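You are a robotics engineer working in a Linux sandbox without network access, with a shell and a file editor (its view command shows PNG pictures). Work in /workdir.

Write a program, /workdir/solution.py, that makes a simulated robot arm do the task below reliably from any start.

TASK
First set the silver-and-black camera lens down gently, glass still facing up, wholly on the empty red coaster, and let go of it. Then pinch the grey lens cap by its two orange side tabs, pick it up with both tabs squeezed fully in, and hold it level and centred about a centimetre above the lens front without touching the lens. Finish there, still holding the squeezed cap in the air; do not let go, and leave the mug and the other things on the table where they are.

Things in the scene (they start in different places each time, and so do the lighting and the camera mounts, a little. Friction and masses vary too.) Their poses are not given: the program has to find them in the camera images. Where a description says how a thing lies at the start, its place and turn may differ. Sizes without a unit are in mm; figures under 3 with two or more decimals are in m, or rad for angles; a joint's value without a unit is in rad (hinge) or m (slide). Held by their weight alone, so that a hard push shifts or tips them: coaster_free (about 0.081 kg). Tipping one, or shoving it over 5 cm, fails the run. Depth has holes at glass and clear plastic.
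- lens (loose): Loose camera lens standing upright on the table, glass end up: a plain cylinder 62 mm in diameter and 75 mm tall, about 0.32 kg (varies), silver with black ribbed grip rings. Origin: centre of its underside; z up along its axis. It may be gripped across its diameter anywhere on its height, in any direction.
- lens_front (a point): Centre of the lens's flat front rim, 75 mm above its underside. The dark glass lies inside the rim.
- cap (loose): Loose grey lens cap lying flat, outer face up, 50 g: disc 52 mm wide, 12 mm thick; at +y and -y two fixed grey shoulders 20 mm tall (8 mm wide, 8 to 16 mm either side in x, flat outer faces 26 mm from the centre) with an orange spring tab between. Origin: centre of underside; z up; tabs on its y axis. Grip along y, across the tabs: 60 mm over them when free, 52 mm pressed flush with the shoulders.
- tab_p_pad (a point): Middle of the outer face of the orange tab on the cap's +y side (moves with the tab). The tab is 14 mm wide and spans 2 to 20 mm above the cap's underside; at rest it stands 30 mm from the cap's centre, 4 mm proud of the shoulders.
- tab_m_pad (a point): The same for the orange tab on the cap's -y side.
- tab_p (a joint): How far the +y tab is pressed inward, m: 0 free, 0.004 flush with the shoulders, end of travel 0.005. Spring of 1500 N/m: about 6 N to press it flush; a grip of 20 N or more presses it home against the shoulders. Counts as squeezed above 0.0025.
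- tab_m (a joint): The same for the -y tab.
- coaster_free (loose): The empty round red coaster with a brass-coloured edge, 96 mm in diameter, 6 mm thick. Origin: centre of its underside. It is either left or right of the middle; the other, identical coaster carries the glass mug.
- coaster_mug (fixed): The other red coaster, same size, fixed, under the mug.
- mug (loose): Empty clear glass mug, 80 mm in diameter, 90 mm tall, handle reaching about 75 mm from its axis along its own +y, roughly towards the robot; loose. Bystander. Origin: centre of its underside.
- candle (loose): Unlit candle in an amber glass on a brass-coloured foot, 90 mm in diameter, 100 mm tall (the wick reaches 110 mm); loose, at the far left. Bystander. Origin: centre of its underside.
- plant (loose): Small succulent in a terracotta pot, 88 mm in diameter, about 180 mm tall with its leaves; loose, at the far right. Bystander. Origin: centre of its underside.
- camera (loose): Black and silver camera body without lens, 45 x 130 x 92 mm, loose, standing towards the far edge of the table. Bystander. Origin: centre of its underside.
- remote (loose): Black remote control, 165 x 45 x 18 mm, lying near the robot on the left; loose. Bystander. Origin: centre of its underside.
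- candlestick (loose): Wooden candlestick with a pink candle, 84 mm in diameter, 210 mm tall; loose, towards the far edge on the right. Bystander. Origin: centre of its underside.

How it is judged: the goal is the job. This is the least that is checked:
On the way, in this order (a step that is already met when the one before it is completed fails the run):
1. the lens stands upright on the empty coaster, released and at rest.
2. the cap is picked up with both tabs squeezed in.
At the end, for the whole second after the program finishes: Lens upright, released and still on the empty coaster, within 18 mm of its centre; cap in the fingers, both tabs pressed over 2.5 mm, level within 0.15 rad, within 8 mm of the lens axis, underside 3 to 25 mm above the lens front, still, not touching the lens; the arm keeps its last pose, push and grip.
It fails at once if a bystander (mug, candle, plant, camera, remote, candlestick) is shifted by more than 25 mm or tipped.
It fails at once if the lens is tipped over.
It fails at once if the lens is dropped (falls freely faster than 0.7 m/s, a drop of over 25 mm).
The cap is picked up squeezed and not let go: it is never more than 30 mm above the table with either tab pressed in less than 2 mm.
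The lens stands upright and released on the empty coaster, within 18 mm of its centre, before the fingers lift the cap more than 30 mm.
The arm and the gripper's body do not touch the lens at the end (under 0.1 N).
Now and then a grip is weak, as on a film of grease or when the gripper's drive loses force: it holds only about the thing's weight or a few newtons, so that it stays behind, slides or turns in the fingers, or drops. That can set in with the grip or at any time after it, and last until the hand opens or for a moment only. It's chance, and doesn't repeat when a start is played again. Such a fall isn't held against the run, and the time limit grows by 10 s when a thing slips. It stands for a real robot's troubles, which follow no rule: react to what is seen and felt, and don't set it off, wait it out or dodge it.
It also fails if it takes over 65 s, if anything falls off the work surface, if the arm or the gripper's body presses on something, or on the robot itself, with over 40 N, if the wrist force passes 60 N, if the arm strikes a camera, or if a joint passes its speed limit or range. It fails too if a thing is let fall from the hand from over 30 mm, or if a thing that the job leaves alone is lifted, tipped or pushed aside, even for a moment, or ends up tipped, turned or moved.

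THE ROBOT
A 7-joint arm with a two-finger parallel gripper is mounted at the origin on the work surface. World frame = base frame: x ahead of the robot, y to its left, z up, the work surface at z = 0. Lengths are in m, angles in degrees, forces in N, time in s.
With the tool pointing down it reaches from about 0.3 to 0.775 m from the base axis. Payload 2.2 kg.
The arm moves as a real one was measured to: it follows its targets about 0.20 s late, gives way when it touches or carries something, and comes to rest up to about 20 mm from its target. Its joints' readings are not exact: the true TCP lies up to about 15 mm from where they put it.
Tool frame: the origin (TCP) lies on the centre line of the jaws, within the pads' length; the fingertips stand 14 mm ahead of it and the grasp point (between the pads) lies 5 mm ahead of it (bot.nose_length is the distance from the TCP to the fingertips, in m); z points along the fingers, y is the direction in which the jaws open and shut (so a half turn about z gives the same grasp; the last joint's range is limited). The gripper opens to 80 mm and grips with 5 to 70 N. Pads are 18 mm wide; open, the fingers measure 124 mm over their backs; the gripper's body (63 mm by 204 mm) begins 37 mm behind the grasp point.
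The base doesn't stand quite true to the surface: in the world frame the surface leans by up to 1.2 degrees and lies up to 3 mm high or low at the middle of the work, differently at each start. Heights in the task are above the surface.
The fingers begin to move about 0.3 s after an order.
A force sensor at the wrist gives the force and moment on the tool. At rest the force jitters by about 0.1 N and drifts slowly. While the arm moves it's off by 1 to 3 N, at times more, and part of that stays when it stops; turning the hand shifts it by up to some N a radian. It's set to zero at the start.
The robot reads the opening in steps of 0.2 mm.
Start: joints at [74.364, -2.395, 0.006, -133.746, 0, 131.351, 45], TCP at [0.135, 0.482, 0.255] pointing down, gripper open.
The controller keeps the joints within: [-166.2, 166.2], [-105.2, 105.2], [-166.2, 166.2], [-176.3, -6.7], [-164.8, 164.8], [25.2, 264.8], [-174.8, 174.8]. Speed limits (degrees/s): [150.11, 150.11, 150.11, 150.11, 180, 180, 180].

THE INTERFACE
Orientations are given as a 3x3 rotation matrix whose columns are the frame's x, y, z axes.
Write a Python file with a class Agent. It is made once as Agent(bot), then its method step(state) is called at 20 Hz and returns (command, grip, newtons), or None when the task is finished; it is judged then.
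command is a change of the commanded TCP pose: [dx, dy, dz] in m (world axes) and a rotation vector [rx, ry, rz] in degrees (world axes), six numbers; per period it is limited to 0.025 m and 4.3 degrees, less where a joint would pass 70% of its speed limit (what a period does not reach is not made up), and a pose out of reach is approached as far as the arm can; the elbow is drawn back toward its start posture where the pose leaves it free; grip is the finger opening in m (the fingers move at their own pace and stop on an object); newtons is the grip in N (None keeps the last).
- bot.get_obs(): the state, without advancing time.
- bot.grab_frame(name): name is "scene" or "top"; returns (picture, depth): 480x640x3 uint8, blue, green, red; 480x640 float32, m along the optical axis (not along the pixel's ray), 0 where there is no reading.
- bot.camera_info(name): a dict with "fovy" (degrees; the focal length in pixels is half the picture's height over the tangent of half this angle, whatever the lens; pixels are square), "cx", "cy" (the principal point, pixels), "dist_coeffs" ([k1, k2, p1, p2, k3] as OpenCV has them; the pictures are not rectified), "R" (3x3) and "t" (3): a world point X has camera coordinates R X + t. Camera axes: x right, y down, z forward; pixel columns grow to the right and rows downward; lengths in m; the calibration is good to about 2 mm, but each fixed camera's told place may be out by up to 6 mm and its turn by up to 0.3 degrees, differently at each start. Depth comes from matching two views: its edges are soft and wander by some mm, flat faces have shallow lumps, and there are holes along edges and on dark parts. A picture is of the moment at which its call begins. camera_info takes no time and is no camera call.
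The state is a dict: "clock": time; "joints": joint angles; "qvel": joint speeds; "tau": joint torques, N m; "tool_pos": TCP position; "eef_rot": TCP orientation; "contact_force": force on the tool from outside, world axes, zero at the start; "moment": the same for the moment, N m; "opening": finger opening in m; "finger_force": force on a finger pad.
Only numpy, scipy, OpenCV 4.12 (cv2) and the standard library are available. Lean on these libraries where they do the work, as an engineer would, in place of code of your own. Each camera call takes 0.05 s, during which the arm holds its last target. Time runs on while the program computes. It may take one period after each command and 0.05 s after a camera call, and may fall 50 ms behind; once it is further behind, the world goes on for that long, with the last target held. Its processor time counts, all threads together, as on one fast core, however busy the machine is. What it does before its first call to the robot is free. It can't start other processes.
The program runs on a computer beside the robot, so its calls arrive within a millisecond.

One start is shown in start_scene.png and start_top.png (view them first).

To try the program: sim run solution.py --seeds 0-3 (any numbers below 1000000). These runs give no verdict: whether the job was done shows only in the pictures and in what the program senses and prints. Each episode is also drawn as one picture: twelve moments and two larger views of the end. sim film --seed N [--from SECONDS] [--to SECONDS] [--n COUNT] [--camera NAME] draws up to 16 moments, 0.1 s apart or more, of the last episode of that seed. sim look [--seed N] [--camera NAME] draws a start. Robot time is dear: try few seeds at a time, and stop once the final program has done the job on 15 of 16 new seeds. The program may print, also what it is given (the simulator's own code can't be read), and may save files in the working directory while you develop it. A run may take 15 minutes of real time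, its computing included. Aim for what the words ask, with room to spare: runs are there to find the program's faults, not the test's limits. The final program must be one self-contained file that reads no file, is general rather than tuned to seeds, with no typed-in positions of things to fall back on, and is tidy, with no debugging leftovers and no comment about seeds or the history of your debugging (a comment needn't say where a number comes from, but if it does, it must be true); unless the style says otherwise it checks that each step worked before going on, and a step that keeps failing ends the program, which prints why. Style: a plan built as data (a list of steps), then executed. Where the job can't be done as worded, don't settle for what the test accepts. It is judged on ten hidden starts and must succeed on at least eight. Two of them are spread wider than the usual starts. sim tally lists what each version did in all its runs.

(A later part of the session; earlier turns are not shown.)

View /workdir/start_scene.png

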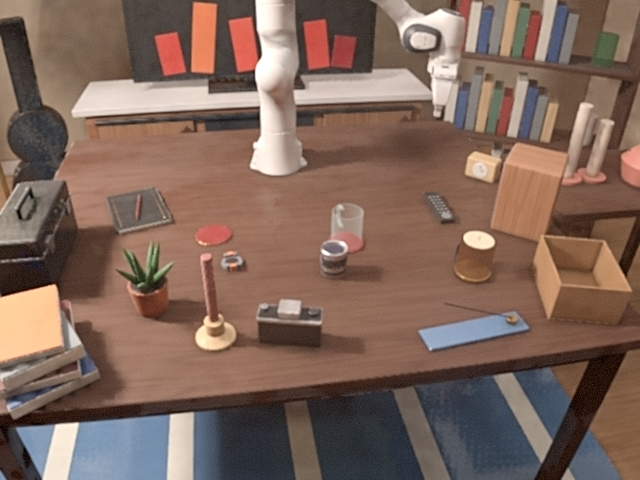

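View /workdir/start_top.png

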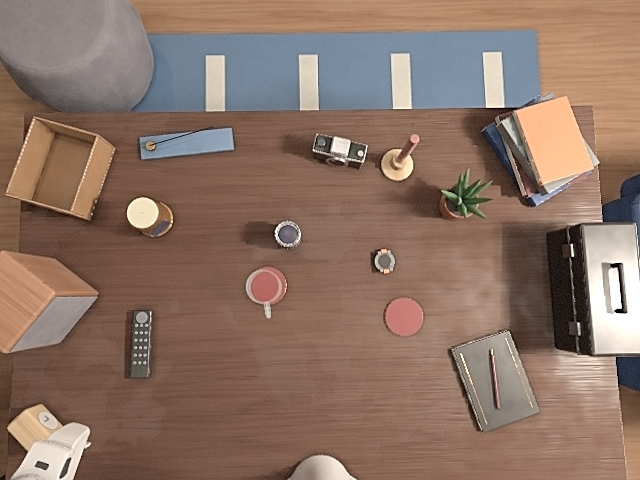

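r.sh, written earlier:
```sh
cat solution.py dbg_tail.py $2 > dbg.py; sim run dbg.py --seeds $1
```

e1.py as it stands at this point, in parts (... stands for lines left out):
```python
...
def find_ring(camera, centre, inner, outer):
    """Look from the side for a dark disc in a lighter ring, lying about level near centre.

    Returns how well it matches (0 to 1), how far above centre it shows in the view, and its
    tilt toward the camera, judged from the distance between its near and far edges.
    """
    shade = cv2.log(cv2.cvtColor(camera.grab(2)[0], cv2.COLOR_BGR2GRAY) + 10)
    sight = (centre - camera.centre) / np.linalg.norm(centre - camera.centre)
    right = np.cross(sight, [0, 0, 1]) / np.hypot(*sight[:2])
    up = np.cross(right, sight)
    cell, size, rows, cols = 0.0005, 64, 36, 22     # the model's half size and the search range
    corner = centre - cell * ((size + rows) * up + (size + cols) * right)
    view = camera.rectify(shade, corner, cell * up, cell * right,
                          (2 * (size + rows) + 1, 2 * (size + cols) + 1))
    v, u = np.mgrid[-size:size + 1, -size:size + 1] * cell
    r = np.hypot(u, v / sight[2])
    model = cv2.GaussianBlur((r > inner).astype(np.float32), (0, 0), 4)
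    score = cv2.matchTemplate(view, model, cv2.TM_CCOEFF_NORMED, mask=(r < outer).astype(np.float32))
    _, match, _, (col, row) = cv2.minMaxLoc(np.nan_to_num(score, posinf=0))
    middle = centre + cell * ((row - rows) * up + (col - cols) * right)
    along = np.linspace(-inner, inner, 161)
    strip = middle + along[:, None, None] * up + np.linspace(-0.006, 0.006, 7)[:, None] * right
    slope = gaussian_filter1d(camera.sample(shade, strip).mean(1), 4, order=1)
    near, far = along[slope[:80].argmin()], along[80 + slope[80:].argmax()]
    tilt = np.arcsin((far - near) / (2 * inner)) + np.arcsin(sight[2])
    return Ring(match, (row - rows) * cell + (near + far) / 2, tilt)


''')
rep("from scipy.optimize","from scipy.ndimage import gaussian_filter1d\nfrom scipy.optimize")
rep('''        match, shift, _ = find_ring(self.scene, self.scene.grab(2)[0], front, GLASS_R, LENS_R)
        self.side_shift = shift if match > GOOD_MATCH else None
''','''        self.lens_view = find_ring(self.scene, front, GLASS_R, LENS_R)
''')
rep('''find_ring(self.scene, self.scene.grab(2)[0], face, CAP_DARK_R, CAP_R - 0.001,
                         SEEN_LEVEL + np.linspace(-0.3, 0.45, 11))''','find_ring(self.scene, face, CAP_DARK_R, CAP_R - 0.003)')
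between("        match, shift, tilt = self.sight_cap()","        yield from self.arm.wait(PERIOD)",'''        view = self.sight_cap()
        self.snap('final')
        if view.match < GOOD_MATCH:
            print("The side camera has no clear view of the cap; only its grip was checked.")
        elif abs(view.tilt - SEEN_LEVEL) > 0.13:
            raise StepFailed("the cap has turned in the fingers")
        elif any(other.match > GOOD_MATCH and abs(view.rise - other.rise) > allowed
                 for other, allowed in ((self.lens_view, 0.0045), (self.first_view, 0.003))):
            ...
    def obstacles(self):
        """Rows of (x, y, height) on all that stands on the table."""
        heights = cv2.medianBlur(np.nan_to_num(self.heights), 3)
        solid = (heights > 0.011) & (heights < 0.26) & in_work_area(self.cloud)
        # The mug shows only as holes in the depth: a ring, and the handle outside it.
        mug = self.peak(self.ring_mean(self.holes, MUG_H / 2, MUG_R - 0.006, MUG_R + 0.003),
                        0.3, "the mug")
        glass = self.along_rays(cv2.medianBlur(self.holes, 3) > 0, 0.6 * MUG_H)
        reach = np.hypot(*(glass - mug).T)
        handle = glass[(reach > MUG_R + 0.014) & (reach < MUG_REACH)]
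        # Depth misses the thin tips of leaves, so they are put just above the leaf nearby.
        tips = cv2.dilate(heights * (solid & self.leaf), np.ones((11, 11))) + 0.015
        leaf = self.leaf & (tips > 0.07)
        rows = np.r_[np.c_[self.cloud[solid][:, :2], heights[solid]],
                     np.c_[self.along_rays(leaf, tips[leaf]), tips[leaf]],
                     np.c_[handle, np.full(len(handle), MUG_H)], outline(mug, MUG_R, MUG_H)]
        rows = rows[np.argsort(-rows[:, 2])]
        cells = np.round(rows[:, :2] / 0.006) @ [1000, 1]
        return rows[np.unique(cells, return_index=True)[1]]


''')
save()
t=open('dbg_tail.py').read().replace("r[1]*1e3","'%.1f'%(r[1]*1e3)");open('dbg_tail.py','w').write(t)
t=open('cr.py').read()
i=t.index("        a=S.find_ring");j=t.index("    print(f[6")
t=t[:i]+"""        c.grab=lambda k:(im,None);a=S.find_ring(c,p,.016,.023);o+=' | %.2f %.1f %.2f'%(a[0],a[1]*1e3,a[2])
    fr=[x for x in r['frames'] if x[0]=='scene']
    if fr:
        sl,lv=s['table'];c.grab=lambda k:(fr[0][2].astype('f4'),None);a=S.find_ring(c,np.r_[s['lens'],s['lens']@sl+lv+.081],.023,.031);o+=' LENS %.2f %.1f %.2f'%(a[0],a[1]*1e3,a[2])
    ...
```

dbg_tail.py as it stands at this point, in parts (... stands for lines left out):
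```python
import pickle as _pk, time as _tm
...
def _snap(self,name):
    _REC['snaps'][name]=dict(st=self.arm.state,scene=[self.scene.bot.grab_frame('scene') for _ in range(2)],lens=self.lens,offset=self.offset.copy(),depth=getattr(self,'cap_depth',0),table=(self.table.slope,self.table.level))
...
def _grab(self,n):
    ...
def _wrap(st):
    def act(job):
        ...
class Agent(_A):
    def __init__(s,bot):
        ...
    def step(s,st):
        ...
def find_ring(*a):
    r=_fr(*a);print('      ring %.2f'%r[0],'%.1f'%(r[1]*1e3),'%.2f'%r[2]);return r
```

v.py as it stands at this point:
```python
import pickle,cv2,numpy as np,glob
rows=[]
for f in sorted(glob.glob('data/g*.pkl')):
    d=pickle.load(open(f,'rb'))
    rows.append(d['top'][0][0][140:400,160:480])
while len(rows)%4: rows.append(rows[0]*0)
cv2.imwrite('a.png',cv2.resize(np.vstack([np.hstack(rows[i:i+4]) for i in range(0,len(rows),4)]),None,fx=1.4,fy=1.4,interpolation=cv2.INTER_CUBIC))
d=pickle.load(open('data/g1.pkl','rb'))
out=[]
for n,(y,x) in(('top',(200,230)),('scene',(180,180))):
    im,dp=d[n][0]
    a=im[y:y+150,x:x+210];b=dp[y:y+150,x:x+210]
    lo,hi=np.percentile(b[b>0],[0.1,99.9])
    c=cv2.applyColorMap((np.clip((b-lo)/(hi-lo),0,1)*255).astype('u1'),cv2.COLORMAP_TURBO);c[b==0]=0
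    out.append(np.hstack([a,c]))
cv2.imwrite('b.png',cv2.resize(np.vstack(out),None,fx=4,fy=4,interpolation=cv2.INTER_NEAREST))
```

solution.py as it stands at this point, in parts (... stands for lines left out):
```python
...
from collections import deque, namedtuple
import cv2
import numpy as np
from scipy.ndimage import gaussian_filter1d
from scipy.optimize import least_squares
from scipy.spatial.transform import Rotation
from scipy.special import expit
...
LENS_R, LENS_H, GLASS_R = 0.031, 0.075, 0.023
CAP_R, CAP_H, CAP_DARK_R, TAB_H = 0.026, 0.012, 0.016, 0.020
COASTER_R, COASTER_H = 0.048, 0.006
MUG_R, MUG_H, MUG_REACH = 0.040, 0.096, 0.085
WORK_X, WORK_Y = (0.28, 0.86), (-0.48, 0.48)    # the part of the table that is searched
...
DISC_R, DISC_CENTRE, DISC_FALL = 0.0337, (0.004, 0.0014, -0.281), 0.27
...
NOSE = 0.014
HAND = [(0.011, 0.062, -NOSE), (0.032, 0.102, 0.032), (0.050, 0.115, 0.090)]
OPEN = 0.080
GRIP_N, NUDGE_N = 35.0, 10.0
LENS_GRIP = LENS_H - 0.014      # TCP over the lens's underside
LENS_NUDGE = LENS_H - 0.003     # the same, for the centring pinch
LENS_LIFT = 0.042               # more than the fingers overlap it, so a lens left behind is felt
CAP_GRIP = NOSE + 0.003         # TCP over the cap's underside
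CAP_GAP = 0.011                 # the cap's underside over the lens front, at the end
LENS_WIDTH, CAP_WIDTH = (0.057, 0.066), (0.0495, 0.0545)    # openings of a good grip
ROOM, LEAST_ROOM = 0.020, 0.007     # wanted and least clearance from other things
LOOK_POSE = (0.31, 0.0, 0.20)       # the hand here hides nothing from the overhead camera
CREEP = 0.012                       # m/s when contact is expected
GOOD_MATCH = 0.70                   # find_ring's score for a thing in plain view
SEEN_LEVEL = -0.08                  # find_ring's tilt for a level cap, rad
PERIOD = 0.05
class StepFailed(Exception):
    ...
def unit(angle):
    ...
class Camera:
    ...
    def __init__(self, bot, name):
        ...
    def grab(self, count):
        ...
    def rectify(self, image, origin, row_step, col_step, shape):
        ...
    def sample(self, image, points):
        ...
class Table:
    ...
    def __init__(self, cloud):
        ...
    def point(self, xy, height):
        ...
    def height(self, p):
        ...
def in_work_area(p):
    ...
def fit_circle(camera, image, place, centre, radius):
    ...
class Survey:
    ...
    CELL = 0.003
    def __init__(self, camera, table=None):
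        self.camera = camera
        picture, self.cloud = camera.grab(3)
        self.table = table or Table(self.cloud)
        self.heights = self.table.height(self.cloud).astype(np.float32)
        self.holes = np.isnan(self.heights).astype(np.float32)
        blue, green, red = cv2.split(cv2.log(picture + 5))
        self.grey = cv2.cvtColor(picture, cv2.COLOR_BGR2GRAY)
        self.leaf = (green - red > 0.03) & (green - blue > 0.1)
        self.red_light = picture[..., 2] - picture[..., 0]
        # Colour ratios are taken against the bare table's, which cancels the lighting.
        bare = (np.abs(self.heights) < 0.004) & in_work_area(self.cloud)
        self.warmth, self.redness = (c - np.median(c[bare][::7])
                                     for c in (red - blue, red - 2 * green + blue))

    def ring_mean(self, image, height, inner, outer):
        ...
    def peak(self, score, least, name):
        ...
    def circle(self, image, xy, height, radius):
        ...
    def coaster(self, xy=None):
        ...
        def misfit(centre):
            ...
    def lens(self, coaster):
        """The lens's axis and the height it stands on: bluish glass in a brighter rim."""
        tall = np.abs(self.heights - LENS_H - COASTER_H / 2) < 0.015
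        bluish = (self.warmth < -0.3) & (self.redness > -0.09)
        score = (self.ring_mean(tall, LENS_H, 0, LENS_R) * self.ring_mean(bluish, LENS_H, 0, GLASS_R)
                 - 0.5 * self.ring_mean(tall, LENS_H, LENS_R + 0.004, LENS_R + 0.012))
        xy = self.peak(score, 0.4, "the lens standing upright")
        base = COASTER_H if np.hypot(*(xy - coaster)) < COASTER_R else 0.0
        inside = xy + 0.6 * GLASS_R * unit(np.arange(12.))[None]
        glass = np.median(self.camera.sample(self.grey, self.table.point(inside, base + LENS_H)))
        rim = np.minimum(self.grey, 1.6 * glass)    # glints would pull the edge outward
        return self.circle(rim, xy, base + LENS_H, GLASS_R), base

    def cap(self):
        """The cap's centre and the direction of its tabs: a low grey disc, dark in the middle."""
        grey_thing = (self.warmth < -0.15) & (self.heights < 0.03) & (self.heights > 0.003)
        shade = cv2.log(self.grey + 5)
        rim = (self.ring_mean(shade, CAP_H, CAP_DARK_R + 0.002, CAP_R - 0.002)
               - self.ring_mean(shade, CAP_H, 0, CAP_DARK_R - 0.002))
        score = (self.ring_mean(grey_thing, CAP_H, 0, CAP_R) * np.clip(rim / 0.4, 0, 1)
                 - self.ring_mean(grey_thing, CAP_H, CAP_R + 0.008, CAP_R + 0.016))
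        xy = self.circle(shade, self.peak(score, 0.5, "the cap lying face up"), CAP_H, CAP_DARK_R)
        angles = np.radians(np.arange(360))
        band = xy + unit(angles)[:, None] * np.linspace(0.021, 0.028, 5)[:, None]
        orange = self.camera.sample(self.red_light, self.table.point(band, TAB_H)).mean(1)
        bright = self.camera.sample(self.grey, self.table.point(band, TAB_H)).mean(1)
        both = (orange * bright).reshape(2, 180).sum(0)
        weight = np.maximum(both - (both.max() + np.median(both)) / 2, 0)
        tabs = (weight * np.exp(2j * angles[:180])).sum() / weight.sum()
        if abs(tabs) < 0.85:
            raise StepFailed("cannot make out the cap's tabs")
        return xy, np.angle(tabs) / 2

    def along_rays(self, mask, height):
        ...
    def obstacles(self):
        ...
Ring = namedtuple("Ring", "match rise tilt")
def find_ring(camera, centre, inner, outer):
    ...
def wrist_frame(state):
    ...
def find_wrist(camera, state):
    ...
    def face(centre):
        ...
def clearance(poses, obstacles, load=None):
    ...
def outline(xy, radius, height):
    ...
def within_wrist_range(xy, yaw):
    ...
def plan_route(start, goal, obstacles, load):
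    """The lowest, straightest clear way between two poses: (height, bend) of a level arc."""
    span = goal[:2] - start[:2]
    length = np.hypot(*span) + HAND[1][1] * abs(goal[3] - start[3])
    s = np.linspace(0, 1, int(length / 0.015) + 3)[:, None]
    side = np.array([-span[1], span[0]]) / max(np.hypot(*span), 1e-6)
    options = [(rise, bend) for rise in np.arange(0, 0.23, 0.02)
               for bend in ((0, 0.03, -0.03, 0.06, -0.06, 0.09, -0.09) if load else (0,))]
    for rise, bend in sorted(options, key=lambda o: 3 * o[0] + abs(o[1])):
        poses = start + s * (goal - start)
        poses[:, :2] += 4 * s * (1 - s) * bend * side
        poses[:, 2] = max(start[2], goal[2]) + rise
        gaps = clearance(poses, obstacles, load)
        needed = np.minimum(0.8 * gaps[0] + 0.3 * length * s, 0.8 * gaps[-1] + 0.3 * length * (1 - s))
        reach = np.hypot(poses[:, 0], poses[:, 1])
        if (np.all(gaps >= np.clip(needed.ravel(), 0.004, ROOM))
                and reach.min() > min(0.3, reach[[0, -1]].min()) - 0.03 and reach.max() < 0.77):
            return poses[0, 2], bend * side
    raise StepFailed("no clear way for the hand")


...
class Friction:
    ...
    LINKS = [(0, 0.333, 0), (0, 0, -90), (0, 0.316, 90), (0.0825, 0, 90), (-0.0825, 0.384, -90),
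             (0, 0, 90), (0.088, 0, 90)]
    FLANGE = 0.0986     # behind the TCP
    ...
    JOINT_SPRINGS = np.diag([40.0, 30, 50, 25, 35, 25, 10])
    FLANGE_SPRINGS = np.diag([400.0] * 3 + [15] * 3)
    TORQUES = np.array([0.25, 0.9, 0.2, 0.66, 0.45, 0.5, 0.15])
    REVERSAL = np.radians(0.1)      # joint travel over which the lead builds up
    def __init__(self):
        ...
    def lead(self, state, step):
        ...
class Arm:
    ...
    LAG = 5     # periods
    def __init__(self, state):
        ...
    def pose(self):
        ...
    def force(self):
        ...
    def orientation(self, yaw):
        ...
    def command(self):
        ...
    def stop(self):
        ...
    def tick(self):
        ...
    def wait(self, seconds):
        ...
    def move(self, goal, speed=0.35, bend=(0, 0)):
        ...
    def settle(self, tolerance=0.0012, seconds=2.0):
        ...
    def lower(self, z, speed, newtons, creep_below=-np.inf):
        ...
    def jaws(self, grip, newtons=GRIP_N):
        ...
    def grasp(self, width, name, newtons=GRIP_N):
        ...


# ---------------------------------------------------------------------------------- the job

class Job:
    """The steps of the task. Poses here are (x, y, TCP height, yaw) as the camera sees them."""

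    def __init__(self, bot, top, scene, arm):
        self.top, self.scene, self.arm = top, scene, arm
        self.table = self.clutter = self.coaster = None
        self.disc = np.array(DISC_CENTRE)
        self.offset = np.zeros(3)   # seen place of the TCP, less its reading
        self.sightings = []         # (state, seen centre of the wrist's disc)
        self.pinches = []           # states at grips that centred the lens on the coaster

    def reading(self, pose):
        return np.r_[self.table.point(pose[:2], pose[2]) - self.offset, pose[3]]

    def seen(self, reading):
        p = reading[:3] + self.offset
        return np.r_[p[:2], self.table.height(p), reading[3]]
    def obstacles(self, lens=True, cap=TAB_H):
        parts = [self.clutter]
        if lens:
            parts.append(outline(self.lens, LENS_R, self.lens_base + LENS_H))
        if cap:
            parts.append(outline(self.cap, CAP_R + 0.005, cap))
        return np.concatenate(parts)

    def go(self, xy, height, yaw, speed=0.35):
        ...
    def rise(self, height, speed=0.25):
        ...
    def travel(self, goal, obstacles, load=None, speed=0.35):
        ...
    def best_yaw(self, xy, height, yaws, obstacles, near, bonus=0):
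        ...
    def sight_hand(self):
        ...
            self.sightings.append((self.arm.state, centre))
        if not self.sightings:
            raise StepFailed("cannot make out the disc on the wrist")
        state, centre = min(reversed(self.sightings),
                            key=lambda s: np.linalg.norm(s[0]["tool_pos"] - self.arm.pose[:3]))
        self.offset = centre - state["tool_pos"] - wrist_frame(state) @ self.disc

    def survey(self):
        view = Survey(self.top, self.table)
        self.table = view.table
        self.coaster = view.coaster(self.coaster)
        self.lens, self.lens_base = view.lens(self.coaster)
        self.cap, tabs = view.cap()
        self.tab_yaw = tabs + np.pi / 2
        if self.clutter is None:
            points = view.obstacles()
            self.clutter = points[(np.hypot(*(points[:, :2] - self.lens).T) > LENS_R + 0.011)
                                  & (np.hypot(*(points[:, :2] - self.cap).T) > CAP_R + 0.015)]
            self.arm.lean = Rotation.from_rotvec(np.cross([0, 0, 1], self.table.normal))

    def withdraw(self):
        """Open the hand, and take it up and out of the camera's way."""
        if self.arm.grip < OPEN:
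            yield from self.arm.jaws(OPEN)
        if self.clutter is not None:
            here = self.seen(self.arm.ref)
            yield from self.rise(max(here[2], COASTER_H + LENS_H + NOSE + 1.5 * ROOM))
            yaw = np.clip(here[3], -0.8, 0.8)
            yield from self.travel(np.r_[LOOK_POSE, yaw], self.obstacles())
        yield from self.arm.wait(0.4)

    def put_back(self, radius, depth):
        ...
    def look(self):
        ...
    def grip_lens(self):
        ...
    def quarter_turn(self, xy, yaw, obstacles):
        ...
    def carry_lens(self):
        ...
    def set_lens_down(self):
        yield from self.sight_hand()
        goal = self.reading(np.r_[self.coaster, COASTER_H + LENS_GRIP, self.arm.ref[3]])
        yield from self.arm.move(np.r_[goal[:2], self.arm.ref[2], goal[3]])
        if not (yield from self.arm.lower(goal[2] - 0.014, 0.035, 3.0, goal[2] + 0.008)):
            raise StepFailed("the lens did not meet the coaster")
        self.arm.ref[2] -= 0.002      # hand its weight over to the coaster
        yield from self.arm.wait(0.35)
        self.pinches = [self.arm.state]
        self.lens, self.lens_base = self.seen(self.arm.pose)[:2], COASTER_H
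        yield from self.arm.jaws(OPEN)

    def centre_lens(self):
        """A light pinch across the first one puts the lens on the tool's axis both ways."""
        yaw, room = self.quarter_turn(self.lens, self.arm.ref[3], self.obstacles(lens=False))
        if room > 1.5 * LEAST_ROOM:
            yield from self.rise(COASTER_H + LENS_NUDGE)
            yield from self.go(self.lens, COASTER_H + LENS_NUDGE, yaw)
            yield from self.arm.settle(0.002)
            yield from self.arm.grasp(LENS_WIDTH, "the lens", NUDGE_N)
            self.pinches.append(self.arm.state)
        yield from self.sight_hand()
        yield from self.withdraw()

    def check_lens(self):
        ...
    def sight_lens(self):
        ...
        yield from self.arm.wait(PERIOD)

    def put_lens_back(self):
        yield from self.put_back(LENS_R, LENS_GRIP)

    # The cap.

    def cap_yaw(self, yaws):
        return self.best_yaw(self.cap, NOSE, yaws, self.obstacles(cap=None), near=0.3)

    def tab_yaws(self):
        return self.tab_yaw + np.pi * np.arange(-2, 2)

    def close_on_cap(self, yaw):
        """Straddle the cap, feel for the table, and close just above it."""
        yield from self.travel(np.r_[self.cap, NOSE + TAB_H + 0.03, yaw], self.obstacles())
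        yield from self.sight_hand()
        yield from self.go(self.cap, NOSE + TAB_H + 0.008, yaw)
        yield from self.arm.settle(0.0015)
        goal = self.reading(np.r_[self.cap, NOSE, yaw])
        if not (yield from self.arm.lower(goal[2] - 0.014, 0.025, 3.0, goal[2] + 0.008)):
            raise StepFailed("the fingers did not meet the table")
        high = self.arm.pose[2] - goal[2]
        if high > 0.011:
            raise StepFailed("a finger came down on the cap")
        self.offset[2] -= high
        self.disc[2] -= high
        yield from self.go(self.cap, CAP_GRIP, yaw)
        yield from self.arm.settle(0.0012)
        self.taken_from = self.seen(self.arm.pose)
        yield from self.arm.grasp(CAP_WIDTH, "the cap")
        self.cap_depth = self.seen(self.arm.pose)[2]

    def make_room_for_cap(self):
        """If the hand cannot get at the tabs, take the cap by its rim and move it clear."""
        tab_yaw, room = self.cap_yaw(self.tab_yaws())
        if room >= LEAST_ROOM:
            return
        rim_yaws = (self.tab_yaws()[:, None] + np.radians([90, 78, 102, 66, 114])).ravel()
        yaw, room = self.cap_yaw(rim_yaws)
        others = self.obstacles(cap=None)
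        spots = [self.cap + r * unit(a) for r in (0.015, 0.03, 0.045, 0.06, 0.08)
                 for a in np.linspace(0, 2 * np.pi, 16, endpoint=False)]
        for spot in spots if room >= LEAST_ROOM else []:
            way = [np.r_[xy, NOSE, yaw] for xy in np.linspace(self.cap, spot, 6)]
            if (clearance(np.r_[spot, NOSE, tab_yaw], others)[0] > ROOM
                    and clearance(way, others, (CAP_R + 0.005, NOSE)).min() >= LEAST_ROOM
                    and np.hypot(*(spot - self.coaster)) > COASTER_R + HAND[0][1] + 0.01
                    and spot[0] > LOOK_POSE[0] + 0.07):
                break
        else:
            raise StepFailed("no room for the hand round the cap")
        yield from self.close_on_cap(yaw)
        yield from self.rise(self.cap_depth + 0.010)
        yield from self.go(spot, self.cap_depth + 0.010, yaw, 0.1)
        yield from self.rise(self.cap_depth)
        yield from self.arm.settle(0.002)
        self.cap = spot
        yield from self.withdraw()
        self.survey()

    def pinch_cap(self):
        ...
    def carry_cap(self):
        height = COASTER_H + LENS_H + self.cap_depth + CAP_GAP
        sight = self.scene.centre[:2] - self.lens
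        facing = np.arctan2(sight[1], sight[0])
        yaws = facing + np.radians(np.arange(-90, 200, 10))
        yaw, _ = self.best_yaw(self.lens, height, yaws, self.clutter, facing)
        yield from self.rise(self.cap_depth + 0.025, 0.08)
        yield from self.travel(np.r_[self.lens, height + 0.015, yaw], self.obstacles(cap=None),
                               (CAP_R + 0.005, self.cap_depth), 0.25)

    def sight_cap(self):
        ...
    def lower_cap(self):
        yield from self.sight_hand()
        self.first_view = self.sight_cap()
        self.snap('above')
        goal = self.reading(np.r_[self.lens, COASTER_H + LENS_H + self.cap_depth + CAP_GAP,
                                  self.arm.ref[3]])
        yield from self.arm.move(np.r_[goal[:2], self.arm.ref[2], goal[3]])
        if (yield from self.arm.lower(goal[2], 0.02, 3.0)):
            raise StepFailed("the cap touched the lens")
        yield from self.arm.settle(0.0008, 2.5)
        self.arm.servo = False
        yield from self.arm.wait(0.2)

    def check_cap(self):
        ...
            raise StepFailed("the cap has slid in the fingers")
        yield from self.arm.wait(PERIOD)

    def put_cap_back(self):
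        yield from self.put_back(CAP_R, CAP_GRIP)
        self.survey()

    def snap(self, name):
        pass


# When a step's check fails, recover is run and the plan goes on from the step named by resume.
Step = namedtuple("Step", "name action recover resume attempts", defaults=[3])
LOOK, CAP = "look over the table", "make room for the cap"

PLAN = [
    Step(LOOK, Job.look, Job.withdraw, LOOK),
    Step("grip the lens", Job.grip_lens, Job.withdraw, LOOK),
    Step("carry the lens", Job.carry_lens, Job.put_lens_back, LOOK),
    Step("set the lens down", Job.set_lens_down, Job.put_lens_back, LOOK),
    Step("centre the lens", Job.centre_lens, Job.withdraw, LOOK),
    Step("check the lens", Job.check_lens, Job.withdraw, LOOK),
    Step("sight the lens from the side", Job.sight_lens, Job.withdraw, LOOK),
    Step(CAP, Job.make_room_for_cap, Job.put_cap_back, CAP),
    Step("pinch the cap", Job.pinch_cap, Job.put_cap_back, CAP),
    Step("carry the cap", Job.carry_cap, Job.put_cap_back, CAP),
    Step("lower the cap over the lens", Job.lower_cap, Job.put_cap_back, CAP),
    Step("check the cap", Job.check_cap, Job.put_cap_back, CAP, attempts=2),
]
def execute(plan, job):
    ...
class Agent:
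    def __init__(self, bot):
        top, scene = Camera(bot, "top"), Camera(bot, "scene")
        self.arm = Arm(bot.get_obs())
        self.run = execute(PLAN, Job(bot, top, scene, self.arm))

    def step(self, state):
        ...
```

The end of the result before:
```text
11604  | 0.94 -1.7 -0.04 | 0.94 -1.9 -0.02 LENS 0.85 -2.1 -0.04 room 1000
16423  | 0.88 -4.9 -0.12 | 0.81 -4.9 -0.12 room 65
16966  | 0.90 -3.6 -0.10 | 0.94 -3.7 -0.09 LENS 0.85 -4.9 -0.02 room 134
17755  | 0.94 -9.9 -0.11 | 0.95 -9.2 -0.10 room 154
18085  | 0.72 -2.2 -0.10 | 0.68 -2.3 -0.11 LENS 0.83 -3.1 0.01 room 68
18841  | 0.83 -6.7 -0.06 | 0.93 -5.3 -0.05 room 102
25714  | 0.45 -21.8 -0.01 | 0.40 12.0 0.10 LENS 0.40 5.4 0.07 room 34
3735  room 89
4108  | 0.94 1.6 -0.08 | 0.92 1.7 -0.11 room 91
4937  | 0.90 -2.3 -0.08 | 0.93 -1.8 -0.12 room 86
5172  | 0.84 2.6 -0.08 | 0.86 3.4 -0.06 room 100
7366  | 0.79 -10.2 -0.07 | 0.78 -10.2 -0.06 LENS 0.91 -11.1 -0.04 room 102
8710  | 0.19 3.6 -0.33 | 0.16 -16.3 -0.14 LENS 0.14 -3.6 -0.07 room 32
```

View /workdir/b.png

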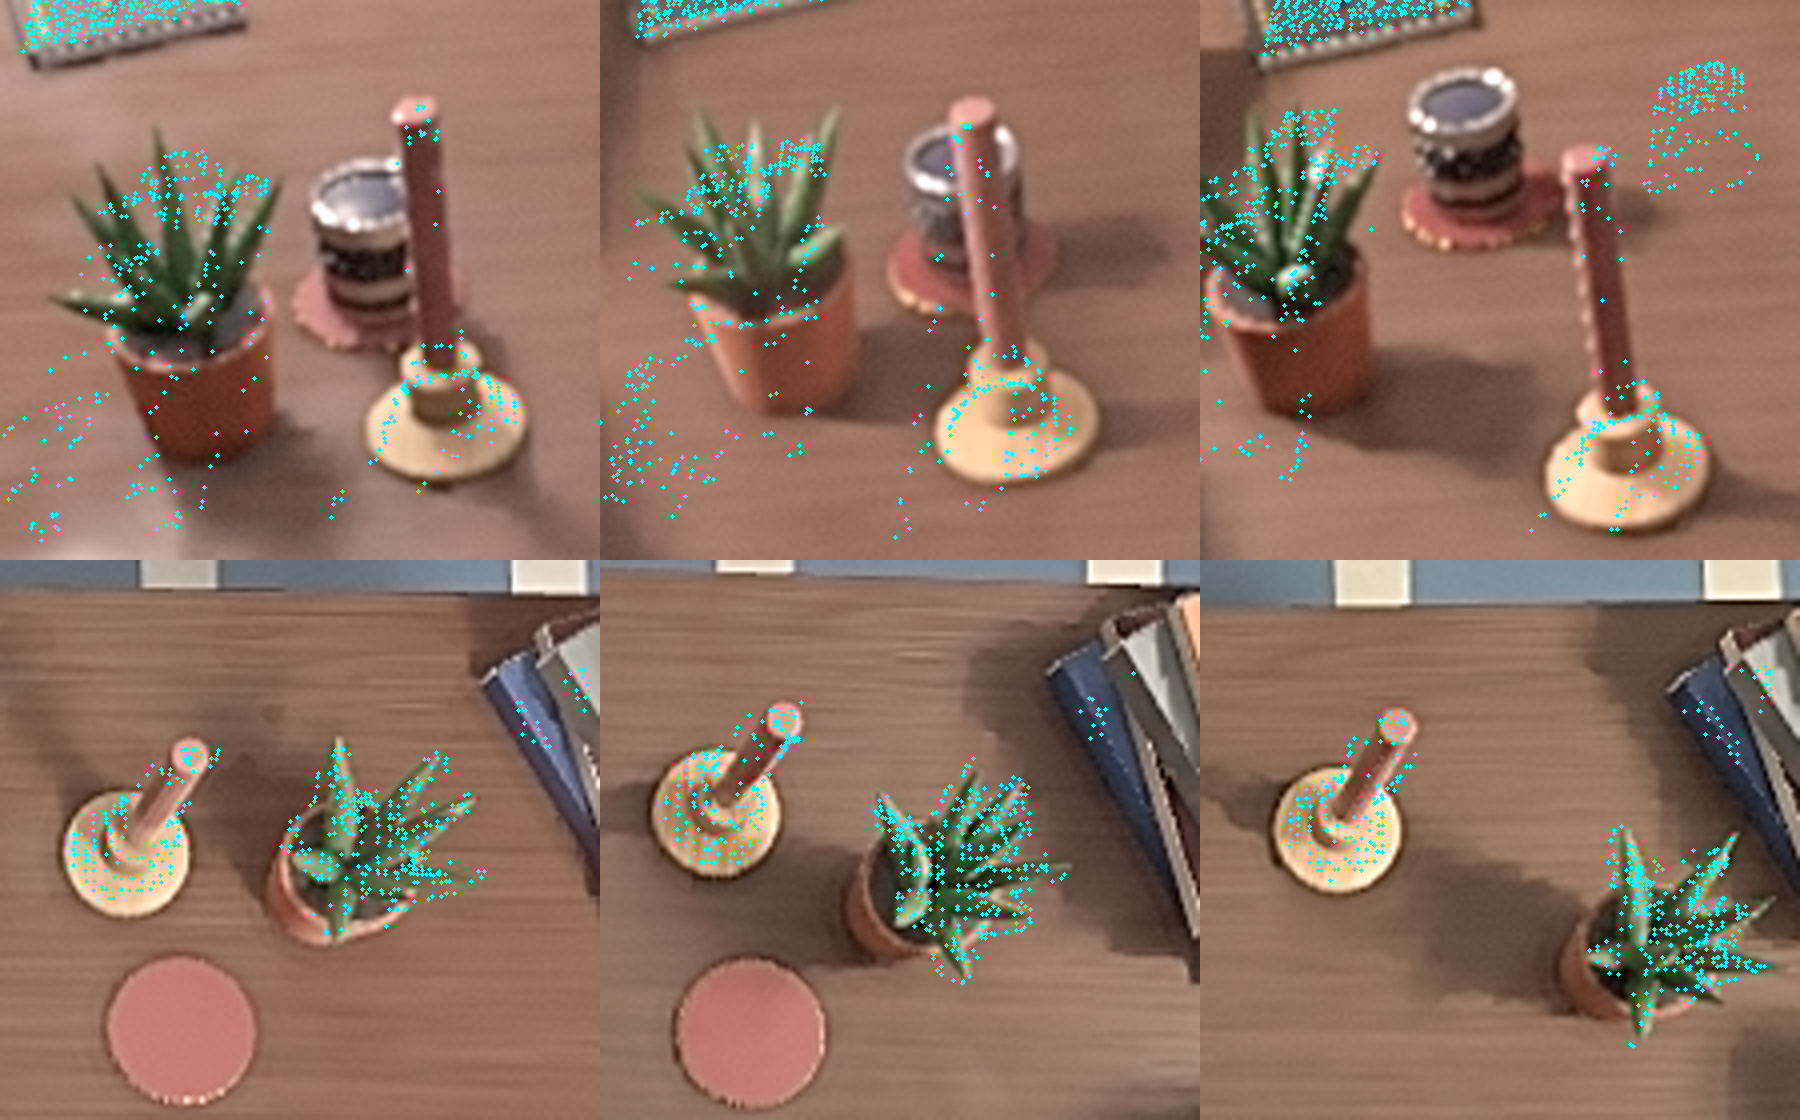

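```bash
cd /workdir; cat > e1.py <<'E'
exec(open('ed.py').read())
rep("np.ones((11, 11))) + 0.015","np.ones((11, 11))) + 0.025");rep("tips > 0.07","tips > 0.08")
rep("        self.snap('above')\n","");rep("        self.snap('final')\n","")
rep('''
    def snap(self, name):
        pass
''','')
rep('''        if (np.all(gaps >= np.clip(needed.ravel(), 0.004, ROOM))
                and reach.min() > min(0.3, reach[[0, -1]].min()) - 0.03 and reach.max() < 0.77):
''','''        in_reach = min(0.27, *reach[[0, -1]]) <= reach.min() and reach.max() <= max(0.75, *reach[[0, -1]])
        if in_reach and np.all(gaps >= np.clip(needed.ravel(), 0.004, ROOM)):
''')
between("    def cap(self):","        angles = np.radians",'''    def cap(self, base):
        """The cap's centre and the direction of its tabs: a low grey disc, dark in the middle."""
        face = base + CAP_H
        grey_thing = (self.warmth < -0.15) & (self.heights > base + 0.003) & (self.heights < base + 0.03)
        shade = cv2.log(self.grey + 5)
        rim = (self.ring_mean(shade, face, CAP_DARK_R + 0.002, CAP_R - 0.002)
               - self.ring_mean(shade, face, 0, CAP_DARK_R - 0.002))
        score = (self.ring_mean(grey_thing, face, 0, CAP_R) * np.clip(rim / 0.4, 0, 1)
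                 - self.ring_mean(grey_thing, face, CAP_R + 0.008, CAP_R + 0.016))
        xy = self.circle(shade, self.peak(score, 0.48, "the cap lying face up"), face, CAP_DARK_R)
''')
rep('''        orange = self.camera.sample(self.red_light, self.table.point(band, TAB_H)).mean(1)
        bright = self.camera.sample(self.grey, self.table.point(band, TAB_H)).mean(1)
        both = (orange * bright).reshape(2, 180).sum(0)
''','''        orange = self.camera.sample(self.orange, self.table.point(band, base + TAB_H))
        both = orange.mean(1).reshape(2, 180).sum(0)
''')
rep("self.red_light = picture[..., 2] - picture[..., 0]","self.orange = (picture[..., 2] - picture[..., 0]) * self.grey")
between("    def __init__(self, bot, top, scene, arm):","    def reading(",'''    def __init__(self, top, scene, arm):
        self.top, self.scene, self.arm = top, scene, arm
        self.table = self.clutter = None
        self.coaster = self.lens = self.cap = self.tab_yaw = None
        self.lens_base = self.cap_base = 0.0    # heights they stand on
        self.disc = np.array(DISC_CENTRE)       # refined by the lens's place and the table's touch
        self.offset = np.zeros(3)               # seen place of the TCP, less its reading
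        self.sightings = []                     # (state, seen centre of the wrist's disc)
        self.pinches = []                       # states at the grips that centred the lens
        self.taken_from = None                  # pose of the latest grip
        self.cap_depth = CAP_GRIP               # the held cap's underside below the TCP
        self.lens_view = self.first_view = None

''')
rep("Job(bot, top,","Job(top,")
rep("parts.append(outline(self.cap, CAP_R + 0.005, cap))","parts.append(outline(self.cap, CAP_R + 0.005, self.cap_base + cap))")
between("        self.lens, self.lens_base = view.lens","        self.tab_yaw = tabs",'''        try:
            self.lens, self.lens_base = view.lens(self.coaster)
            self.cap_base = 0.0
        except StepFailed:
            if not cap_may_be_on_lens:
                raise
            self.cap_base = COASTER_H + LENS_H
        self.cap, tabs = view.cap(self.cap_base)
''')
rep("    def survey(self):\n","    def survey(self, cap_may_be_on_lens=False):\n        \"\"\"Find the coaster, the lens and the cap; the first time, also all that is in the way.\"\"\"\n")
rep('''CAP_R, CAP_GRIP)
        self.survey()''','''CAP_R, CAP_GRIP)
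        self.survey(cap_may_be_on_lens=True)
        if np.hypot(*(self.lens - self.coaster)) > COASTER_R - LENS_R:
            raise StepFailed("the lens is no longer wholly on the coaster")''')
rep("COASTER_H + LENS_H + NOSE + 1.5 * ROOM))","COASTER_H + LENS_H + TAB_H + NOSE + ROOM))")
between("        if not (yield from self.arm.lower(goal[2] - 0.014, 0.035","        self.pinches = [self",'''        hanging = self.arm.force[2]
        for _ in range(3):
            if not (yield from self.arm.lower(goal[2] - 0.014, 0.035, 3.0, goal[2] + 0.008)):
                raise StepFailed("the lens did not meet the coaster")
            self.arm.ref[2] -= 0.002
            yield from self.arm.wait(0.35)
            if self.arm.force[2] - hanging > 1.5:
                break
        else:
            raise StepFailed("the coaster does not take the lens's weight")
''')
rep("if room > 1.5 * LEAST_ROOM:","if room > 2 * LEAST_ROOM:")
between("    def cap_yaw(","    def tab_yaws",'''    def cap_yaw(self, yaws):
        others = self.obstacles(lens=not self.cap_base, cap=None)
        return self.best_yaw(self.cap, self.cap_base + NOSE, yaws, others, near=0.3)

''')
between("    def close_on_cap(","    def make_room_for_cap",'''    def touch_table(self, yaw):
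        """Feel for the table beside the cap, and correct the hand's height by it."""
        z = self.reading(np.r_[self.cap, NOSE, yaw])[2]
        if not (yield from self.arm.lower(z - 0.014, 0.025, 3.0, z + 0.008)):
            raise StepFailed("the fingers did not meet the table")
        high = self.arm.pose[2] - z
        if high > CAP_H - 0.001:
            raise StepFailed("a finger came down on the cap")
        self.offset[2] -= high
        self.disc[2] -= high

    def close_on_cap(self, yaw):
        """Straddle the cap, and close with the fingertips just above what it lies on."""
        above = self.cap_base + TAB_H + NOSE
        yield from self.travel(np.r_[self.cap, above + 0.03, yaw], self.obstacles())
        yield from self.sight_hand()
        yield from self.go(self.cap, above + 0.008, yaw)
        yield from self.arm.settle(0.0015)
        if not self.cap_base:
            yield from self.touch_table(yaw)
        yield from self.go(self.cap, self.cap_base + CAP_GRIP, yaw, 0.03)
        yield from self.arm.settle(0.0012)
        self.taken_from = self.seen(self.arm.pose)
        yield from self.arm.grasp(CAP_WIDTH, "the cap")
        self.cap_depth = self.seen(self.arm.pose)[2] - self.cap_base

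''')
rep("        if room >= LEAST_ROOM:\n            return","        if room >= LEAST_ROOM or self.cap_base:\n            return")
rep("self.rise(self.cap_depth + 0.025, 0.08)","self.rise(self.cap_base + self.cap_depth + 0.025, 0.08)")
save()
t=open('dbg_tail.py').read()
t=t.replace("    r=_fr(*a);","    _JOB.snap('above' if _JOB.arm.ref[2]+_JOB.offset[2]-_JOB.table.point(_JOB.lens,0)[2]>.116 else 'final') if a[2]<.02 else 0\n    r=_fr(*a);").replace("for _ in range(2)],lens","for _ in range(1)],lens")
open('dbg_tail.py','w').write(t)
E
python3 e1.py; sed -i 's/V.cap()/V.cap(0)/' st.py; python3 st.py | cut -c1-170 | tail -22
cat > inj1.py <<'E'
_B=Agent
class Agent(_B):
    "test only: open the jaws briefly once while the lens travels and once while the cap travels"
    t={}
    def __init__(s,b): super().__init__(b);s.t={}
    def step(s,st):
        r=super().step(st)
        if r is None or not s.arm.width: return r
        k='lens' if s.arm.width==LENS_WIDTH else 'cap'
        if k not in s.t and TRIG(k,s.arm,_JOB): s.t[k]=st['clock'];print('INJECT',k,st['clock'])
        return r
    _s=step
    def step(s,st):
        r=s._s(st)
        if r is not None and any(st['clock']-t<.3 for t in s.t.values()): return r[0],(.066 if 'cap' not in s.t else .064),r[2]
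        return r
E
cp inj1.py inj2.py
echo "TRIG=lambda k,a,j: np.hypot(*(j.seen(a.pose)[:2]-j.taken_from[:2]))>.03" >> inj1.py
echo "TRIG=lambda k,a,j: k=='cap' and j.first_view is not None and j.seen(a.pose)[2]<.118" >> inj2.py
bash r.sh 13 inj1.py; bash r.sh 14 inj2.py
```

```text
16966 [469.4 148.7 696.2  32.9 543.5   2.4  57.1] [0.3 0.2 0.2 0.1 0.1 0.1 0.5] [97 32 77 26 78 26] [95 81]
16966 [470.2 148.4 471.1 149.2 543.5   2.5  57.1] [0.3 0.4 0.2 0.2 0.1 0.1 0.4] [97 32 76 25 77 24] [66 79]
17755 [ 404.5 -210.8  603.9  120.9  471.8  -22.4   85.6] [0.3 0.3 0.1 0.1 0.1 0.1 0.3] [94 31 57  6 75  8] [89 77]
17755 [ 407.8 -214.   406.6 -212.6  471.8  -22.4   85.7] [0.5 0.5 0.1 0.  0.1 0.1 0.4] [94 31 64  7 76  5] [81 77]
18085 [ 527.2 -313.3  519.4 -176.2  482.7   -1.4  -78.7] [0.2 0.2 0.1 0.2 0.1 0.2 0.2] [94 31 69 19 77  4] [81 81]
18085 [ 525.5 -314.7  527.4 -313.2  482.7   -2.1  -78.2] [0.2 0.5 0.  0.2 0.1 0.2 0.2] [94 31 78 20 77  7] [81 81]
18841 [ 589.2  223.7  570.8   50.   569.9 -116.1  -61.3] [0.4 0.2 0.1 0.1 0.1 0.1 0.6] [95 31 65 27 73  8] [77 95]
18841 [ 583.7  223.   584.7  223.4  569.9 -116.1  -61. ] [0.5 0.5 0.1 0.1 0.1 0.1 0.5] [95 31 63 28 73  8] [81 97]
25714 [ 633.4 -251.8  691.3  -34.7  564.5   21.    35. ] [0.3 0.4 0.1 0.1 0.1 0.  0.3] [84 28 79  1 78 12] [87 85]
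25714 [ 633.9 -252.8  634.9 -249.5  564.5   21.    35.1] [0.5 0.4 0.1 0.2 0.1 0.1 0.4] [84 28 86  1 75 13] [83 85]
3735 [ 517.6 -333.7  526.7  120.6  545.4  -91.3   21.4] [0.2 0.4 0.1 0.1 0.1 0.1 0.5] [91 30 77 17 85  6] [97 89]
3735 [ 512.3 -344.9  525.2 -335.5  545.4  -91.2   21.4] [0.4 0.4 0.1 0.1 0.2 0.1 0.5] [91 30 84 16 83  6] [83 87]
4108 [405.7 288.2 550.9 172.8 443.1 130.4 -46.8] [0.3 0.2 0.1 0.  0.1 0.  0.3] [95 31 77 13 83 33] [ 87 100]
4108 [405.3 289.2 407.2 289.4 443.  130.5 -46.9] [0.3 0.2 0.1 0.1 0.1 0.1 0.2] [95 31 87 14 83 38] [87 87]
4937 [418.2 246.4 622.5  33.5 503.6 -49.1  60.4] [0.3 0.4 0.1 0.1 0.1 0.1 0.4] [96 31 67  7 78 15] [89 79]
4937 [419.3 246.6 419.6 245.6 503.6 -49.   60.4] [0.4 0.2 0.  0.  0.2 0.1 0.2] [96 31 87  9 79 16] [91 81]
5172 [ 539.2 -274.   711.6  -23.6  470.2  -44.3  -71. ] [0.3 0.3 0.  0.1 0.1 0.3 0.4] [91 31 72 14 75  1] [87 79]
5172 [ 539.1 -276.1  538.3 -272.3  470.3  -44.2  -71. ] [0.4 0.4 0.1 0.1 0.1 0.2 0.2] [91 31 71 12 77  3] [81 83]
7366 [576.5 275.6 680.5  -2.8 599.1  76.1 -58.3] [0.1 0.2 0.1 0.1 0.2 0.  0.7] [96 30 75 39 80  7] [95 93]
7366 [577.9 275.7 578.7 277.1 599.1  76.2 -58.3] [0.4 0.4 0.  0.  0.1 0.1 0.9] [96 30 77 43 82 11] [95 91]
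8710 [ 643.8 -240.5  646.3   29.3  541.1   23.8    4.8] [0.1 0.6 0.  0.  0.2 0.1 0.3] [84 27 67 22 82  7] [91 75]
8710 [ 643.  -241.   644.7 -239.2  540.8   23.3    4.9] [0.3 0.6 0.2 0.1 0.1 0.1 0.4] [84 27 84 23 80  8] [81 77]
seed 13: ran (40.63 s, 0.07 s of it while the program computed)
  peaks (forces smoothed over 0.04 s; joint_speed as a share of its limit): {'wrist_N': 5.85, 'joint_speed': 0.46}
  printed:
      0.1 look over the tabl at [134.1 479.2 242.4  74.4] off [0. 0. 0.] w 80.5 ff 0 F [ 0.1  0.1 -0.2] lens [615.2   3.5] coaster [511.4 207.4] cap [441.8  -0.3] 144
      6.6 grip the lens      at [615.6   3.4  60.5  -0.1] off [-3.4  3.7 -3.4] w 61.1 ff 35 F [-1.2  1.2  3.5] 
    INJECT lens 8.075
    8.8 s, carry the lens: the grip gave way (opening 55.1 mm)
    INJECT cap 8.825
     12.0 look over the tabl at [305.2   2.4 201.3  -0.1] off [-3.4  3.7 -3.4] w 80.0 ff 0 F [ 1.4  1.3 -0.3] lens [548.2 114.9] coaster [511.3 207.5] cap [442.   -0.1] 144
     17.1 grip the lens      at [548.7 115.   60.6   0. ] off [-3.3  2.  -3. ] w 61.1 ff 35 F [0.2 0.9 1. ] 
     28.2 check the lens     at [307.5   2.  199.1  46.2] off [-2.3  0.2 -2.7] w 80.0 ff 0 F [0.4 0.4 0. ] lens [513.4 208. ] coaster [513.8 208.1] cap [441.8  -0.3] 144 DISC [   3.    1. -281.]
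          ring 0.85 -2.3 -0.04
     34.5 pinch the cap      at [442.4  -0.3  16.9 -36.3] off [-2.7  3.  -2.9] w 51.9 ff 35 F [ 2.3  1.2 -0.1]  DISC [   3.     1.  -282.3]
          ring 0.94 -2.4 -0.04
          ring 0.94 -1.8 -0.06
     39.3 check the cap      at [513.5 207.7 108.5 -17.3] off [-2.1  0.1 -3.9] w 51.9 ff 35 F [ 1.8  1.  -0.6] 
    Done: the lens is on the coaster and the squeezed cap is held above it.
    rec 11604
seed 13 drawn, picture: /workdir/pics/film_27_13.png
1 run
seed 14: ran (47.61 s, 0.06 s of it while the program computed)
  peaks (forces smoothed over 0.04 s; joint_speed as a share of its limit): {'wrist_N': 5.64, 'joint_speed': 0.47}
  printed:
      0.1 look over the tabl at [134.1 479.2 255.8  74.4] off [0. 0. 0.] w 80.5 ff 0 F [-0.1  0.  -0. ] lens [696.1  32.9] coaster [469.4 148.8] cap [543.5   2.5] 147
      6.8 grip the lens      at [696.4  32.8  60.6  -0.1] off [-9.3  6.3 -5. ] w 61.1 ff 35 F [-1.7  0.6  1.6] 
     19.0 check the lens     at [306.5   1.1 199.3  46.2] off [-9.4  2.6 -1.6] w 80.0 ff 0 F [-0.2 -0.1 -0.1] lens [471.1 149.1] coaster [470.1 148.5] cap [543.6   2.5] 147 DISC [   3.8    1.1 -281. ]
          ring 0.85 -4.6 -0.02
     25.5 pinch the cap      at [544.3   2.3  16.7 -33.1] off [-9.4  5.8 -3. ] w 51.8 ff 35 F [-0.1  0.6  0. ]  DISC [   3.8    1.1 -282.1]
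          ring 0.91 -3.6 -0.08
    INJECT cap 28.8583
    29.3 s, lower the cap over the lens: the grip gave way (opening 58.1 mm)
     41.9 pinch the cap      at [545.8   7.1  16.7 -32.5] off [-9.5  5.8 -2.9] w 51.8 ff 35 F [-0.1  0.4 -0.1]  DISC [   3.8    1.1 -281.5]
          ring 0.85 -4.9 -0.10
          ring 0.95 -3.5 -0.08
     46.3 check the cap      at [468.8 147.3 108.3 -14.3] off [-8.8  2.8 -2.4] w 51.8 ff 35 F [ 0.1  0.2 -0.3] 
    Done: the lens is on the coaster and the squeezed cap is held above it.
    rec 16966
seed 14 drawn, picture: /workdir/pics/film_28_14.png
1 run
```

```bash
cd /workdir; cat > e1.py <<'E'
exec(open('ed.py').read())
between("        try:\n            self.lens, self.lens_base","        self.tab_yaw = tabs",'''        self.cap_base = 0.0
        try:
            self.cap, tabs = view.cap(self.cap_base)
        except StepFailed:
            if not cap_may_be_on_lens:
                raise
            self.cap_base = COASTER_H + LENS_H
            self.cap, tabs = view.cap(self.cap_base)
        else:
            self.lens, self.lens_base = view.lens(self.coaster)
''')
rep('''        self.warmth, self.redness = (c - np.median(c[bare][::7])
                                     for c in (red - blue, red - 2 * green + blue))''','''        self.warmth, self.blueness, self.redness = (
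            c - np.median(c[bare][::7]) for c in (red - blue, blue - green, red - 2 * green + blue))''')
rep("bluish = (self.warmth < -0.3) & (self.redness > -0.09)","bluish = np.clip((self.blueness - 0.12) / 0.1, 0, 1)")
rep("- 0.5 * self.ring_mean(tall, LENS_H, LENS_R + 0.004","- self.ring_mean(tall, LENS_H, LENS_R + 0.004")
save()
E
python3 e1.py; python3 st.py | awk -F'[' '{printf "%s| ",$4}'; cat > lg.py <<'E'
exec(open('st.py').read().split('T=[]')[0])
for f in sorted(glob.glob('data/g*.pkl')):
    g=pickle.load(open(f,'rb'));b=B({'top':g['top_info']});b.grab_frame=lambda n:g['top'][rng.integers(4)]
    V=S.Survey(S.Camera(b,'top'));V.lens(V.coaster());V.cap(0);print((np.array(list(SC.values()))*100).astype(int))
E
python3 lg.py
```

```text
92 31 62  7 79 20] | 92 31 59  7 82 21] | 89 28 66 10 77 13] | 89 28 73  8 77 12] | 97 32 68 11 77 26] | 97 32 70 10 79 24] | 94 31 49  6 75  8] | 94 31 56  7 76  5] | 94 31 58 17 77  4] | 94 31 64 18 77  7] | 95 31 50 14 73  8] | 95 31 49 14 73  8] | 84 28 60  1 78 12] | 84 28 64  1 75 13] | 91 30 71  9 85  6] | 91 30 71 10 83  6] | 95 31 71 12 83 33] | 95 31 81 12 83 38] | 96 31 58  7 78 15] | 96 31 76  9 79 16] | 91 31 62 15 75  1] | 91 31 55 14 77  3] | 96 30 67 17 80  7] | 96 30 66 17 82 11] | 84 27 57 19 82  7] | 84 27 77 19 80  8] | [94 27 50 13 70  6]
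[91 26 75 12 85  7]
[94 27 79  9 79 31]
[89 24 68  9 78 13]
[95 28 59  7 79 16]
[91 26 61 16 76  2]
[94 26 70 13 85  7]
[93 29 76  7 85  8]
[95 29 53  7 76  7]
[92 27 66  2 91 12]
```

```bash
cd /workdir; sed -i 's/0.4, "the lens standing/0.3, "the lens standing/' solution.py; python3 st.py | cut -c1-95 | awk 'NR%3==0'
cat > inj1.py <<'E'
_B=Agent
class Agent(_B):
    t=None
    def step(s,st):
        r=super().step(st);a=s.arm
        if r is not None and s.t is None and a.width==CAP_WIDTH and TRIG(a,_JOB): s.t=st['clock'];print('INJECT',s.t)
        if r is not None and s.t and st['clock']-s.t<1.0: a.grip=OPEN if st['clock']-s.t>.9 else a.grip; return r[0],.08,r[2]
        return r
E
cp inj1.py inj2.py
echo "TRIG=lambda a,j: j.seen(a.pose)[2]>.05" >> inj1.py
echo "TRIG=lambda a,j: j.first_view is not None and j.seen(a.pose)[2]<.119" >> inj2.py
sed -i 's/^        if r is not None and s.t and/        if s.t and a.width is None and not hasattr(s,"d"): s.d=1\n        if s.t and st["clock"]-s.t<1: pass\n&/' inj1.py
sed -i 's/^_B=Agent/_pb=Job.put_back\ndef _pb2(self,r,d):\n    self.arm.grip=OPEN;self.arm.width=None;yield from self.arm.wait(.6);yield from _pb(self,r,d)\nJob.put_back=_pb2\n_B=Agent/' inj1.py inj2.py
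bash r.sh 12 inj1.py; bash r.sh 14 inj2.py
```

```text
16423 [ 562.5 -279.7  563.1 -123.7  513.1  -13.    40.8] [0.2 0.2 0.1 0.2 0.2 0.1 0.6] [89 28 6
16966 [470.  148.4 471.1 149.2 543.5   2.5  57.2] [0.2 0.4 0.2 0.  0.1 0.1 0.3] [97 32 70 10 79
18085 [ 527.2 -313.3  519.4 -176.2  482.7   -1.4  -78.7] [0.2 0.2 0.1 0.  0.1 0.2 0.2] [94 31 5
18841 [ 583.7  223.   584.7  223.4  569.9 -116.1  -61. ] [0.5 0.5 0.1 0.1 0.1 0.1 0.5] [95 31 4
3735 [ 517.6 -333.7  526.7  120.6  545.4  -91.3   21.4] [0.2 0.4 0.1 0.1 0.1 0.1 0.5] [91 30 71
4108 [405.3 289.2 407.2 289.4 443.  130.5 -46.9] [0.3 0.2 0.1 0.1 0.1 0.1 0.2] [95 31 81 12 83 
5172 [ 539.2 -274.   711.6  -23.6  470.2  -44.3  -71. ] [0.3 0.3 0.1 0.1 0.1 0.3 0.4] [91 31 62
7366 [577.9 275.7 578.7 277.1 599.1  76.2 -58.3] [0.4 0.4 0.  0.  0.1 0.1 0.9] [96 30 66 17 82 
seed 12: ran (44.26 s, 0.06 s of it while the program computed)
  peaks (forces smoothed over 0.04 s; joint_speed as a share of its limit): {'wrist_N': 4.92, 'joint_speed': 0.47}
  printed:
      0.1 look over the tabl at [134.1 479.2 258.2  74.4] off [0. 0. 0.] w 80.5 ff 0 F [-0.1  0.1  0. ] lens [680.4  -2.7] coaster [576.4 275.6] cap [599.1  76.1] 31
      6.8 grip the lens      at [680.7  -3.3  60.5  -0.1] off [-7.5  3.  -6.2] w 61.1 ff 35 F [-1.4  0.6  2.3] 
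     20.8 check the lens     at [307.3   3.4 199.6  46.2] off [-5.9 -0.5 -4.5] w 80.0 ff 0 F [0.  0.1 0.3] lens [578.7 277. ] coaster [577.9 275.7] cap [599.   76.1] 31 DISC [   2.9    2.4 -281. ]
          ring 0.89 -11.1 -0.04
     27.2 pinch the cap      at [599.9  76.4  16.6  31.2] off [-6.6  3.  -5.8] w 51.8 ff 44 F [0.  0.6 0.1]  DISC [   2.9    2.4 -281.5]
    INJECT 28.0583
    28.5 s, carry the cap: the grip gave way (opening 57.9 mm)
     37.8 pinch the cap      at [599.9  99.   16.6  75. ] off [-6.6  2.7 -5.8] w 51.8 ff 41 F [-0.1 -0.1  0.1]  DISC [   2.9    2.4 -282.2]
          ring 0.79 -9.8 -0.04
          ring 0.78 -9.1 -0.07
     43.0 check the cap      at [578.7 277.1 108.  -21.6] off [-5.1 -0.3 -6.6] w 51.8 ff 41 F [ 0.4  0.9 -0.5] 
    Done: the lens is on the coaster and the squeezed cap is held above it.
    rec 7366
seed 12 drawn, picture: /workdir/pics/film_29_12.png
1 run
seed 14: ran (40.86 s, 0.06 s of it while the program computed)
  peaks (forces smoothed over 0.04 s; joint_speed as a share of its limit): {'wrist_N': 4.89, 'joint_speed': 0.47}
  printed:
      0.1 look over the tabl at [134.1 479.2 255.8  74.4] off [0. 0. 0.] w 80.5 ff 0 F [-0.1  0.  -0. ] lens [696.1  32.9] coaster [469.4 148.8] cap [543.5   2.5] 147
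      6.8 grip the lens      at [696.4  32.8  60.6  -0.1] off [-9.3  6.3 -5. ] w 61.1 ff 35 F [-1.7  0.6  1.6] 
     19.0 check the lens     at [306.5   1.1 199.3  46.2] off [-9.4  2.6 -1.6] w 80.0 ff 0 F [-0.2 -0.1 -0.1] lens [471.1 149.1] coaster [470.1 148.5] cap [543.6   2.5] 147 DISC [   3.8    1.1 -281. ]
          ring 0.85 -4.6 -0.02
     25.5 pinch the cap      at [544.3   2.3  16.7 -33.1] off [-9.4  5.8 -3. ] w 51.8 ff 35 F [-0.1  0.6  0. ]  DISC [   3.8    1.1 -282.1]
          ring 0.91 -3.6 -0.08
    INJECT 28.8083
    29.2 s, lower the cap over the lens: the grip gave way (opening 58.1 mm)
     36.9 pinch the cap      at [468.  148.5  98.3 -12.2] off [-8.6  3.  -3.2] w 51.6 ff 35 F [-0.3  0.3  0.3] 
          ring 0.87 -4.6 -0.13
          ring 0.91 -4.1 -0.09
     39.6 check the cap      at [471.  149.2 108.9 -14.6] off [-8.8  2.7 -3. ] w 51.6 ff 35 F [-0.1  0.3 -0.2] 
    Done: the lens is on the coaster and the squeezed cap is held above it.
    rec 16966
seed 14 drawn, picture: /workdir/pics/film_30_14.png
1 run
```

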